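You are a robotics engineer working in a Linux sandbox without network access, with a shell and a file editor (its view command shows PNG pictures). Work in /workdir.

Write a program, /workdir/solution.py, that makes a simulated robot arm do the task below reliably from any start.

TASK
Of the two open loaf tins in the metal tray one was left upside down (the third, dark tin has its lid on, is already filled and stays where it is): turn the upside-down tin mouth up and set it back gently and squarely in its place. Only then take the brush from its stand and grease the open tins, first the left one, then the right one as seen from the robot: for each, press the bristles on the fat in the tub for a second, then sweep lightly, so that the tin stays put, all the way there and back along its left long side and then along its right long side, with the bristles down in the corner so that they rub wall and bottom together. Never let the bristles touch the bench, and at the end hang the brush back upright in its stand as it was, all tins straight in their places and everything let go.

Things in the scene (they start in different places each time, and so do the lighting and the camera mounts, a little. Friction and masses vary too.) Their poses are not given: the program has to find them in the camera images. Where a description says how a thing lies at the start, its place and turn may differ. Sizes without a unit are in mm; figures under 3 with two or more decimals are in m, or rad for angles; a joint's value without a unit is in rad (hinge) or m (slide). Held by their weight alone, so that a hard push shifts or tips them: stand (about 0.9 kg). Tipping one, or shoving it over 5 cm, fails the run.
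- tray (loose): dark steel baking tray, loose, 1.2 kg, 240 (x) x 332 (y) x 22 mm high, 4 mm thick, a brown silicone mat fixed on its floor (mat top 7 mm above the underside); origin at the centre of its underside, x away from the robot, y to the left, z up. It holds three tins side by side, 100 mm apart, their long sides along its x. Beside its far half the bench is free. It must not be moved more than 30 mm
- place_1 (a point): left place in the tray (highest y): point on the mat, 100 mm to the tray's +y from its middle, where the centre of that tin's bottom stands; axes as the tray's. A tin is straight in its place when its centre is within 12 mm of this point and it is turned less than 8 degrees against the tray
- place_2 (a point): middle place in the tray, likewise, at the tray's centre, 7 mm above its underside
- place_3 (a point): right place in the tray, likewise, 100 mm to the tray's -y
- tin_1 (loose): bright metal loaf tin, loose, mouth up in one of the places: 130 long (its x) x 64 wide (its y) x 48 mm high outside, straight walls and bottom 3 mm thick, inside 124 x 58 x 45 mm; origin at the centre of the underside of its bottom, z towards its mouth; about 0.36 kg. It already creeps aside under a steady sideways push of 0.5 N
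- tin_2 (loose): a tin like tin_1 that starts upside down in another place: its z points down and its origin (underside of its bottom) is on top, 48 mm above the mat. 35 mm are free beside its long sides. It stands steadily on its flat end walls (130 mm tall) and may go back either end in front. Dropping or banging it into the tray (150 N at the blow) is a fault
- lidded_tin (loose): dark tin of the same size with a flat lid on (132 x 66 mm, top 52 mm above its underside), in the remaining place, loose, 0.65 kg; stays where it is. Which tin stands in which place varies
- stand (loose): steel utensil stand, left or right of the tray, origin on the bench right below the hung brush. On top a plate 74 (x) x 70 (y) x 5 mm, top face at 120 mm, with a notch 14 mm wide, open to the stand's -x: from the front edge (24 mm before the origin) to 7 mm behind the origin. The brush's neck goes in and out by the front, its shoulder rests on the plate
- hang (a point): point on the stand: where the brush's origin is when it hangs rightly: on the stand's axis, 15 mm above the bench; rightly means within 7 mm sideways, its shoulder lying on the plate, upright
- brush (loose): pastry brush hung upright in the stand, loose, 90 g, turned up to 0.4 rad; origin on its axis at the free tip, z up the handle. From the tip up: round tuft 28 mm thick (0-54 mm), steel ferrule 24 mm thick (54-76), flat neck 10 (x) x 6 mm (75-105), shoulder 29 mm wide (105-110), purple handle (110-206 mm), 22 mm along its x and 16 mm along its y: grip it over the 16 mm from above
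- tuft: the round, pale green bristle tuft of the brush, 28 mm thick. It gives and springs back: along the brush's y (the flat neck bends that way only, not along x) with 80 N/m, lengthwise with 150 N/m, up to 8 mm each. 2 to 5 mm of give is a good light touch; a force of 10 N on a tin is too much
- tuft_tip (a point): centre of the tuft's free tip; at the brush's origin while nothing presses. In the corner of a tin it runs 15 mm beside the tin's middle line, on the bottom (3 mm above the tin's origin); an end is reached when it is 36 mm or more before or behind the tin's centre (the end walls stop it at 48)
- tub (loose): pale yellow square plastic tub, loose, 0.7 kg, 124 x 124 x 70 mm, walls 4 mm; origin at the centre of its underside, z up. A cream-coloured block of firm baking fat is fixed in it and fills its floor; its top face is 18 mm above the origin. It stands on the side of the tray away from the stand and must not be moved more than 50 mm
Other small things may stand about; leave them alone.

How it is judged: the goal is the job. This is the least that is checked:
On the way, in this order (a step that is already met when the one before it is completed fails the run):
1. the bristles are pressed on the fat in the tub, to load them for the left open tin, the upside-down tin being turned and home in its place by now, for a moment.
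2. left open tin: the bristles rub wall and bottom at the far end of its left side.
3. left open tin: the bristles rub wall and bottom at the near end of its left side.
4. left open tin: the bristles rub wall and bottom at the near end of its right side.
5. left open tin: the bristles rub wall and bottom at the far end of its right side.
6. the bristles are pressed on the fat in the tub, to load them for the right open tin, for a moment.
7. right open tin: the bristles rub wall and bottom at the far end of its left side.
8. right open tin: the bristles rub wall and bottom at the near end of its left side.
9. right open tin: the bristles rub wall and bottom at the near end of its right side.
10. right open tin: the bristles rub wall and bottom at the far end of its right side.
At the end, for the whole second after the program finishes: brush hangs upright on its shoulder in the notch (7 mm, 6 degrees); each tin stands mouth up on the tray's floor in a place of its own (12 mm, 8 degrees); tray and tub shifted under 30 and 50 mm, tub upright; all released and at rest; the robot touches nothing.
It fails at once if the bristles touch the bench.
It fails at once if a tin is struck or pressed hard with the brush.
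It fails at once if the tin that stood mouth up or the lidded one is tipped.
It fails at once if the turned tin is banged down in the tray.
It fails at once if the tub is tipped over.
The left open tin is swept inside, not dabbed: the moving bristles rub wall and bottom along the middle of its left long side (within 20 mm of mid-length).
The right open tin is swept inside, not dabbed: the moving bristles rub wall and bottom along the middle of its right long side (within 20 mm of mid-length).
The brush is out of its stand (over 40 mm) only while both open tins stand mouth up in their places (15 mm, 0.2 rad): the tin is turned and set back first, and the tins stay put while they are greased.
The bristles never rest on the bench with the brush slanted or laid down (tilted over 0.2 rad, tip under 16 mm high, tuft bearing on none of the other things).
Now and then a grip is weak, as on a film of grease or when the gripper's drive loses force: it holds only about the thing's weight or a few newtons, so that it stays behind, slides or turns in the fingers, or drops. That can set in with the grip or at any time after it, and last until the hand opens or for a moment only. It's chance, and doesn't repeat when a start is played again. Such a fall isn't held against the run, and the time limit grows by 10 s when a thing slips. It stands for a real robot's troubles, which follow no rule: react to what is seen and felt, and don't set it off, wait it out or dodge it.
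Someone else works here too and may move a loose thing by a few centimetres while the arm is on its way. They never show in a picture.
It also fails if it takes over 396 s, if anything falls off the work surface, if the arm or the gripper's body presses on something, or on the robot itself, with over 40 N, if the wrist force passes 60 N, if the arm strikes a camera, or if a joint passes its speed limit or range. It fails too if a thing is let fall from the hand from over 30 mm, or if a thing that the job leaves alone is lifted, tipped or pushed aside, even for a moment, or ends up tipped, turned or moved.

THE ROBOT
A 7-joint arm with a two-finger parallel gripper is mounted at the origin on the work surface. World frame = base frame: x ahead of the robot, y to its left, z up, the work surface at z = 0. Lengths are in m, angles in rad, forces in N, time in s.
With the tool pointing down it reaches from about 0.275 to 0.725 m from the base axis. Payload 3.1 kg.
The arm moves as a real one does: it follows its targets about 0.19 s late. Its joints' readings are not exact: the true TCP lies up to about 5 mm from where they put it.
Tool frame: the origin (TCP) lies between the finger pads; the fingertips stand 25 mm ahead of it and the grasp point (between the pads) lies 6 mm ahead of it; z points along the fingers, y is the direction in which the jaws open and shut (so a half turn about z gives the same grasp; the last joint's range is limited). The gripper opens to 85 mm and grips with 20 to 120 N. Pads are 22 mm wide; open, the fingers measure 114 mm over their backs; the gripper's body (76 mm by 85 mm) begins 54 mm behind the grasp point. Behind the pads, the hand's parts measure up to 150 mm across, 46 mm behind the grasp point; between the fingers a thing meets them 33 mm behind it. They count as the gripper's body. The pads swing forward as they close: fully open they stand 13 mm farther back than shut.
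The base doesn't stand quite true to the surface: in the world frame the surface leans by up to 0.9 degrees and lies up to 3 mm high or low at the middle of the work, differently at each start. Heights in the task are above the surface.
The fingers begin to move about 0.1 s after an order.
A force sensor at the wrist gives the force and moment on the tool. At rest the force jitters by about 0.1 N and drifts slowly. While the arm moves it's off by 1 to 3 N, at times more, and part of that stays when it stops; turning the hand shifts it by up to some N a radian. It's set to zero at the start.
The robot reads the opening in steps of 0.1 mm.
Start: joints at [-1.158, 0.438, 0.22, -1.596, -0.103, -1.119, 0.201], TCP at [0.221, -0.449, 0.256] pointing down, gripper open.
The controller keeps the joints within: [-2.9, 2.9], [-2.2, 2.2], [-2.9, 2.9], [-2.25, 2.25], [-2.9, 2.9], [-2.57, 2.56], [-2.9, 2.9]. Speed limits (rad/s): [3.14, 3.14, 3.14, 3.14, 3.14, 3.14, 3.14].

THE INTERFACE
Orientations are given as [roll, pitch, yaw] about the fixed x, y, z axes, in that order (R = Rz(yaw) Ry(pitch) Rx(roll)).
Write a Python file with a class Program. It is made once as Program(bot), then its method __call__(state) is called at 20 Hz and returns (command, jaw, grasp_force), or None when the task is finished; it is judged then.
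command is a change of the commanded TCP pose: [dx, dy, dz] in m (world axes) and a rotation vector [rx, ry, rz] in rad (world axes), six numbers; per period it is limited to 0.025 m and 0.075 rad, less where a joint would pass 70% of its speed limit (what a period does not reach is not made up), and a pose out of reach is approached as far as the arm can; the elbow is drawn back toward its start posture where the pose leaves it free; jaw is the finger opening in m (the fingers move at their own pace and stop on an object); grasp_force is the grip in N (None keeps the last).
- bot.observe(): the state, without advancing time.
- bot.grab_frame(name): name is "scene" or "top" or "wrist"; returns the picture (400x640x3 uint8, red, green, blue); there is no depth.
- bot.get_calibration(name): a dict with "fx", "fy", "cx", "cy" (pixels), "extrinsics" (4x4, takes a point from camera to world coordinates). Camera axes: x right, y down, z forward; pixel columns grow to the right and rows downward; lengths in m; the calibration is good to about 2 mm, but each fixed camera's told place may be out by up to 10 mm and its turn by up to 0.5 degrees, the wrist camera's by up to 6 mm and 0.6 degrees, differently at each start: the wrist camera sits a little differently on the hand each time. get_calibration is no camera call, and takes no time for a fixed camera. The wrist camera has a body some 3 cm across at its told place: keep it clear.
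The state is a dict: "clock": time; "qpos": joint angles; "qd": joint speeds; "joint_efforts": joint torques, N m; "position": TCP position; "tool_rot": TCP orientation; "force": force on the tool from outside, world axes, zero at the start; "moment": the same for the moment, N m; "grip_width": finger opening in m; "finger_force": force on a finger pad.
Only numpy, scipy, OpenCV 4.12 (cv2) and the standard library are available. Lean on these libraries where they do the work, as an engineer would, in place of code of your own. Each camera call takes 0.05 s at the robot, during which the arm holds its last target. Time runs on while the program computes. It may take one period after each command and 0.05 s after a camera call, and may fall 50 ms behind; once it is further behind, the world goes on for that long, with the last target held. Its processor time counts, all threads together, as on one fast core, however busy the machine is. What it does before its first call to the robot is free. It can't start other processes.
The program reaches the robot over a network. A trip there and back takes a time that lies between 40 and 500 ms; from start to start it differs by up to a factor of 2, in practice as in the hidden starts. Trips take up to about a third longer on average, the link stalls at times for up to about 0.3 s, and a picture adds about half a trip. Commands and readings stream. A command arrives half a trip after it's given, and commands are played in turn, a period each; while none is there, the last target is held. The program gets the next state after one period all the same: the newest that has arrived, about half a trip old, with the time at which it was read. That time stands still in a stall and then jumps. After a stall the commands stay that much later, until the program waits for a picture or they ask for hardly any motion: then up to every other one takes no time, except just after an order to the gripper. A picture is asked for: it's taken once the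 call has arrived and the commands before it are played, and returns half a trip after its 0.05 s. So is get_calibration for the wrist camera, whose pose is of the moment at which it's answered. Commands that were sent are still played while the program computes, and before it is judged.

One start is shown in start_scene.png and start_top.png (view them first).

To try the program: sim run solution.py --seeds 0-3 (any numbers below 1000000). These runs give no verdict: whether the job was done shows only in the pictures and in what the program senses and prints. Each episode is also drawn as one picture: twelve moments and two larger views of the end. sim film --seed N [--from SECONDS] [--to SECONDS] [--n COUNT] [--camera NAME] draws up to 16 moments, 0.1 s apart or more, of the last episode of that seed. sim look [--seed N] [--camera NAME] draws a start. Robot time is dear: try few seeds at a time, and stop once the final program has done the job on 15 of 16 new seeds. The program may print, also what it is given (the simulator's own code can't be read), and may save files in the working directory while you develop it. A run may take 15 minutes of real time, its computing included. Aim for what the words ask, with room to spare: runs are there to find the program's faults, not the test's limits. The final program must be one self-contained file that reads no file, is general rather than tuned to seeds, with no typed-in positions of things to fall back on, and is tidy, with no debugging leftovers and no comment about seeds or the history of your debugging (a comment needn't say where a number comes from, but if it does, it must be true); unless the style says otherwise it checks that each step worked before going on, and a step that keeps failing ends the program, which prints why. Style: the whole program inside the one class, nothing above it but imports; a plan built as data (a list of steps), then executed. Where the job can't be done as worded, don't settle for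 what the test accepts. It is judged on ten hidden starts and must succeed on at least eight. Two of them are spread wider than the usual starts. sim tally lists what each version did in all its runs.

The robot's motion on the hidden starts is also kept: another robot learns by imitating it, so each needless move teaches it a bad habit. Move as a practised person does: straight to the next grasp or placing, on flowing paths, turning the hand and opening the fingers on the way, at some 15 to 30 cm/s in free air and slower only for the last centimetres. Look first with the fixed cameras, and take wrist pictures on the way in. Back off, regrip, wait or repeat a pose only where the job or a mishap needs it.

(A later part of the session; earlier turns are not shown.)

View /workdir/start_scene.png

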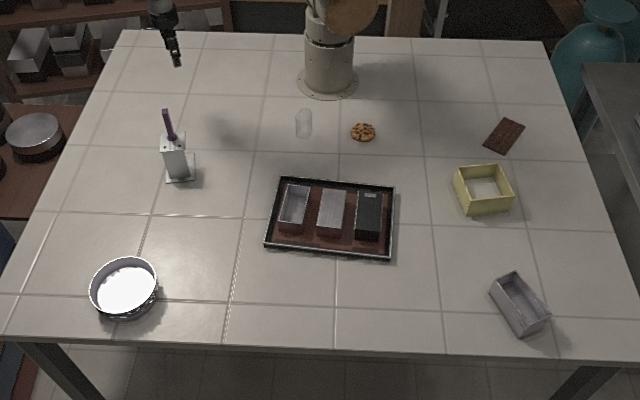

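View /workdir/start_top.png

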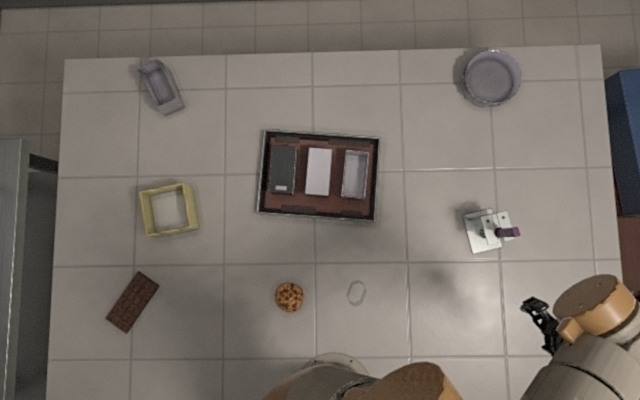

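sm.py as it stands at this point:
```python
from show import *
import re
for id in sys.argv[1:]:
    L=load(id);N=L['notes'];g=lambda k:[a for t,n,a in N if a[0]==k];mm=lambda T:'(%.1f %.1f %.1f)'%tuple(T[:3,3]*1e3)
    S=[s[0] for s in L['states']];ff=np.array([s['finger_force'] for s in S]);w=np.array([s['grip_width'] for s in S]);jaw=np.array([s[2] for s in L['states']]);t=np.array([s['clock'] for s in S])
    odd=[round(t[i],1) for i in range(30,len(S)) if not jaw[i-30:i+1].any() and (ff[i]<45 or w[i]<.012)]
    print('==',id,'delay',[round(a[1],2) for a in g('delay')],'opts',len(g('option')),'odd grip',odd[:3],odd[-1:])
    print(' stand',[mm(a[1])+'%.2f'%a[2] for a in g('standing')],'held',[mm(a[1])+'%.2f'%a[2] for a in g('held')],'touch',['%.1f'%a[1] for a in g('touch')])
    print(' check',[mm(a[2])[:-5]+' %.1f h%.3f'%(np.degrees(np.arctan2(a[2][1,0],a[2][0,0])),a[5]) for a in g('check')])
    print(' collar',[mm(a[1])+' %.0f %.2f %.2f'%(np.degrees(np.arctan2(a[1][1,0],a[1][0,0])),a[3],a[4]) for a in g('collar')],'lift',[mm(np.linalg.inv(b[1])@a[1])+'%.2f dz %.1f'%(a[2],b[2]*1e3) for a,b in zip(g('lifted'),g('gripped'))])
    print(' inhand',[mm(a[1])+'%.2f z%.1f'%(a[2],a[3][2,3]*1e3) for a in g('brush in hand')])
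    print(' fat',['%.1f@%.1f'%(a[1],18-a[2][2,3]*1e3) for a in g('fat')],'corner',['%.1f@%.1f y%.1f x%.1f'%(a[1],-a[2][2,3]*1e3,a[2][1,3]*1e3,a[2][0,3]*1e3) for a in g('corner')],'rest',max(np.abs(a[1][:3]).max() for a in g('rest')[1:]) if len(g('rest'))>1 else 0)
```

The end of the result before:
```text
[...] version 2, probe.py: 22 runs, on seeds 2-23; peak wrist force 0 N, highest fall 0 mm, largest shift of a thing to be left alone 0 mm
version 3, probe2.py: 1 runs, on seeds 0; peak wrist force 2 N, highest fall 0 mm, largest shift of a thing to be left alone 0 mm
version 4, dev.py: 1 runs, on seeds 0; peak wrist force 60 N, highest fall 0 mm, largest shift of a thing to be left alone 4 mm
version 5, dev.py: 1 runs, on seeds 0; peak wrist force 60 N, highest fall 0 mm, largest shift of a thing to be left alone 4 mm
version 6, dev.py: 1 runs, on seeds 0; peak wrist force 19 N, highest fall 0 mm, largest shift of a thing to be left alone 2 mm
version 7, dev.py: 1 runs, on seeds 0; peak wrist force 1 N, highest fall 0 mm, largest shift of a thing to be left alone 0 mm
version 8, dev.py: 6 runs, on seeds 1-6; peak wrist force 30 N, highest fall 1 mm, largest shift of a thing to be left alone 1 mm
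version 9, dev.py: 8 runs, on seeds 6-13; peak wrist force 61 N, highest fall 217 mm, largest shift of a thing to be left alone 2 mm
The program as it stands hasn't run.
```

View /workdir/start_scene.png

```bash
cd /workdir && python3 show.py a0c4 0-19 && python3 sm.py a0c4 9728 ebfb e9f0 ddb3 6a91
```

View /workdir/pics/m0.png

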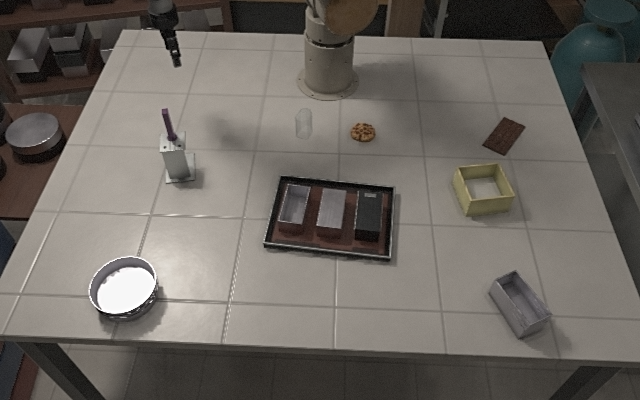

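```text
== a0c4 delay [np.float64(0.36)] opts 2 odd grip [] []
 stand ['(5.0 2.2 0.7)0.99'] held ['(0.3 -0.3 -0.6)0.97', '(-7.8 -2.2 3.6)0.76'] touch ['0.4', '4.8']
 check ['(-8.7 1.0 0.0 h0.043', '(1.7 -1.0 -1.1 h0.056', '(-8.6 1.0 0.1 h0.040', '(1.8 -0.9 -1.8 h0.050']
 collar ['(-0.5 0.2 15.0) -17 1.00 0.96', '(1.3 -2.5 15.0) -17 0.83 0.97'] lift ['(-0.1 0.1 -0.7)0.36 dz 1.5']
 inhand ['(-0.3 -1.2 0.0)0.48 z-1.8', '(0.2 -0.1 -0.0)0.90 z0.1', '(0.3 0.0 -0.0)0.66 z-1.5', '(-0.4 -0.1 0.0)0.81 z0.6', '(0.3 0.2 0.0)0.90 z0.0']
 fat ['4.5@4.8', '7.0@5.0'] corner ['0.2@3.5 y15.8 x-39.6', '2.3@2.5 y-17.7 x-41.9', '5.9@5.6 y17.4 x-43.9', '6.4@2.8 y-17.2 x-42.4'] rest 1.8
== 9728 delay [np.float64(0.43)] opts 2 odd grip [] []
 stand ['(-4.5 -2.4 -1.6)0.83'] held ['(3.0 0.1 -0.3)0.88', '(0.2 -0.4 -1.7)0.85'] touch ['-3.3', '-0.5']
 check ['(-3.0 -0.3 -0.1 h0.049', '(-4.6 -1.2 0.8 h0.050', '(-3.0 -0.2 -0.0 h0.048', '(-4.6 -1.2 0.8 h0.050']
 collar ['(-0.4 -0.3 14.9) 0 0.91 0.93', '(0.7 -1.1 14.9) -0 0.91 0.86'] lift ['(0.3 0.8 0.0)0.00 dz 1.5']
 inhand ['(0.3 -0.0 0.0)0.41 z-0.2', '(0.1 -0.0 0.0)0.31 z-2.2', '(-0.1 -0.0 0.0)0.41 z0.4', '(0.1 -0.0 -0.0)0.35 z-2.6', '(-0.2 0.2 0.0)0.37 z0.1']
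 fat ['4.7@5.0', '9.3@5.3'] corner ['4.9@3.1 y16.4 x-41.3', '3.4@2.2 y-18.0 x-39.2', '2.5@2.9 y15.9 x-41.6', '3.6@4.0 y-17.3 x-42.1'] rest 1.5
== ebfb delay [np.float64(0.49)] opts 2 odd grip [] []
 stand ['(-1.4 -2.0 2.5)0.94'] held ['(1.2 0.2 2.4)0.97', '(-5.0 -0.3 -0.9)0.89'] touch ['-5.3', '-3.2']
 check ['(-2.9 1.0 -1.3 h0.041', '(0.5 2.3 -1.4 h0.047', '(-3.1 0.7 -2.3 h0.042', '(0.5 2.3 -1.5 h0.046']
 collar ['(-0.2 0.2 15.0) -13 1.00 1.00', '(-0.4 -1.7 15.0) -15 1.00 1.00'] lift ['(0.1 -0.0 -0.1)0.00 dz 2.5']
 inhand ['(-0.3 3.1 0.0)0.28 z3.8', '(0.1 -0.1 -0.0)0.20 z7.3', '(0.0 -1.9 0.0)0.24 z2.5', '(0.2 1.4 0.0)0.17 z2.1', '(-0.1 1.0 0.0)0.29 z3.6']
 fat ['6.4@4.9', '6.6@4.9'] corner ['4.3@2.3 y17.0 x-40.3', '0.8@4.2 y-16.3 x-41.3', '6.3@3.3 y17.6 x-43.5', '7.1@4.9 y-16.5 x-41.2'] rest 1.9
== e9f0 delay [np.float64(0.46)] opts 4 odd grip [] []
 stand ['(-2.8 -4.9 2.4)0.83'] held ['(0.7 -0.1 1.4)0.89', '(-3.8 0.1 -1.7)0.97'] touch ['-2.8', '-0.8']
 check ['(-5.5 1.9 -2.8 h0.039', '(3.2 -1.2 -0.1 h0.029', '(-5.6 1.9 -2.7 h0.040', '(3.1 -1.2 -0.1 h0.028']
 collar ['(-0.2 -0.1 15.0) -12 1.00 0.85', '(1.4 -1.2 15.0) -12 0.92 1.00'] lift ['(0.4 2.4 -0.6)0.10 dz 2.9']
 inhand ['(-1.9 -0.7 0.0)0.35 z-1.8', '(-0.5 -0.4 0.0)0.41 z-2.2', '(0.4 0.4 -0.0)0.68 z-2.4', '(0.1 -0.1 0.0)0.42 z-2.7', '(0.1 -0.2 0.0)0.48 z-1.8']
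 fat ['5.6@5.1', '7.2@6.0'] corner ['2.9@2.6 y17.7 x-40.3', '4.7@4.0 y-17.6 x-40.9', '2.4@2.7 y16.7 x-40.3', '0.6@4.1 y-16.9 x-42.0'] rest 2.1
== ddb3 delay [np.float64(0.38)] opts 4 odd grip [] []
 stand ['(-1.8 -7.1 2.9)0.90'] held ['(3.0 -0.2 3.2)0.93', '(0.1 0.6 -1.8)0.94'] touch ['-1.3', '0.4']
 check ['(2.8 1.7 0.5 h0.039', '(-0.9 0.8 -0.1 h0.040', '(2.8 1.7 0.5 h0.039', '(-1.0 0.8 -0.2 h0.039', '(2.7 1.7 0.5 h0.039', '(-1.0 0.8 -0.2 h0.040', '(2.8 1.7 0.4 h0.034', '(-0.8 0.7 -0.2 h0.033']
 collar ['(-0.1 -0.6 15.0) 78 1.00 0.88'] lift []
 inhand []
 fat [] corner [] rest 4.0
== 6a91 delay [np.float64(0.4)] opts 2 odd grip [] []
 stand ['(2.7 -0.7 1.7)0.86'] held ['(1.2 -0.3 -0.4)0.89', '(-3.1 0.0 0.2)0.83'] touch ['1.3', '1.0']
 check ['(-0.9 0.6 0.5 h0.033', '(-1.0 -0.5 -0.8 h0.031', '(-0.9 0.6 0.7 h0.032', '(-1.0 -0.5 -0.7 h0.031', '(-0.8 0.4 0.8 h0.033', '(-1.1 -0.6 -0.7 h0.031', '(-0.8 0.6 0.7 h0.033', '(-1.0 -0.5 -0.8 h0.031']
 collar ['(-0.5 0.4 15.0) 7 1.00 0.91'] lift []
 inhand []
 fat [] corner [] rest 4.1
```

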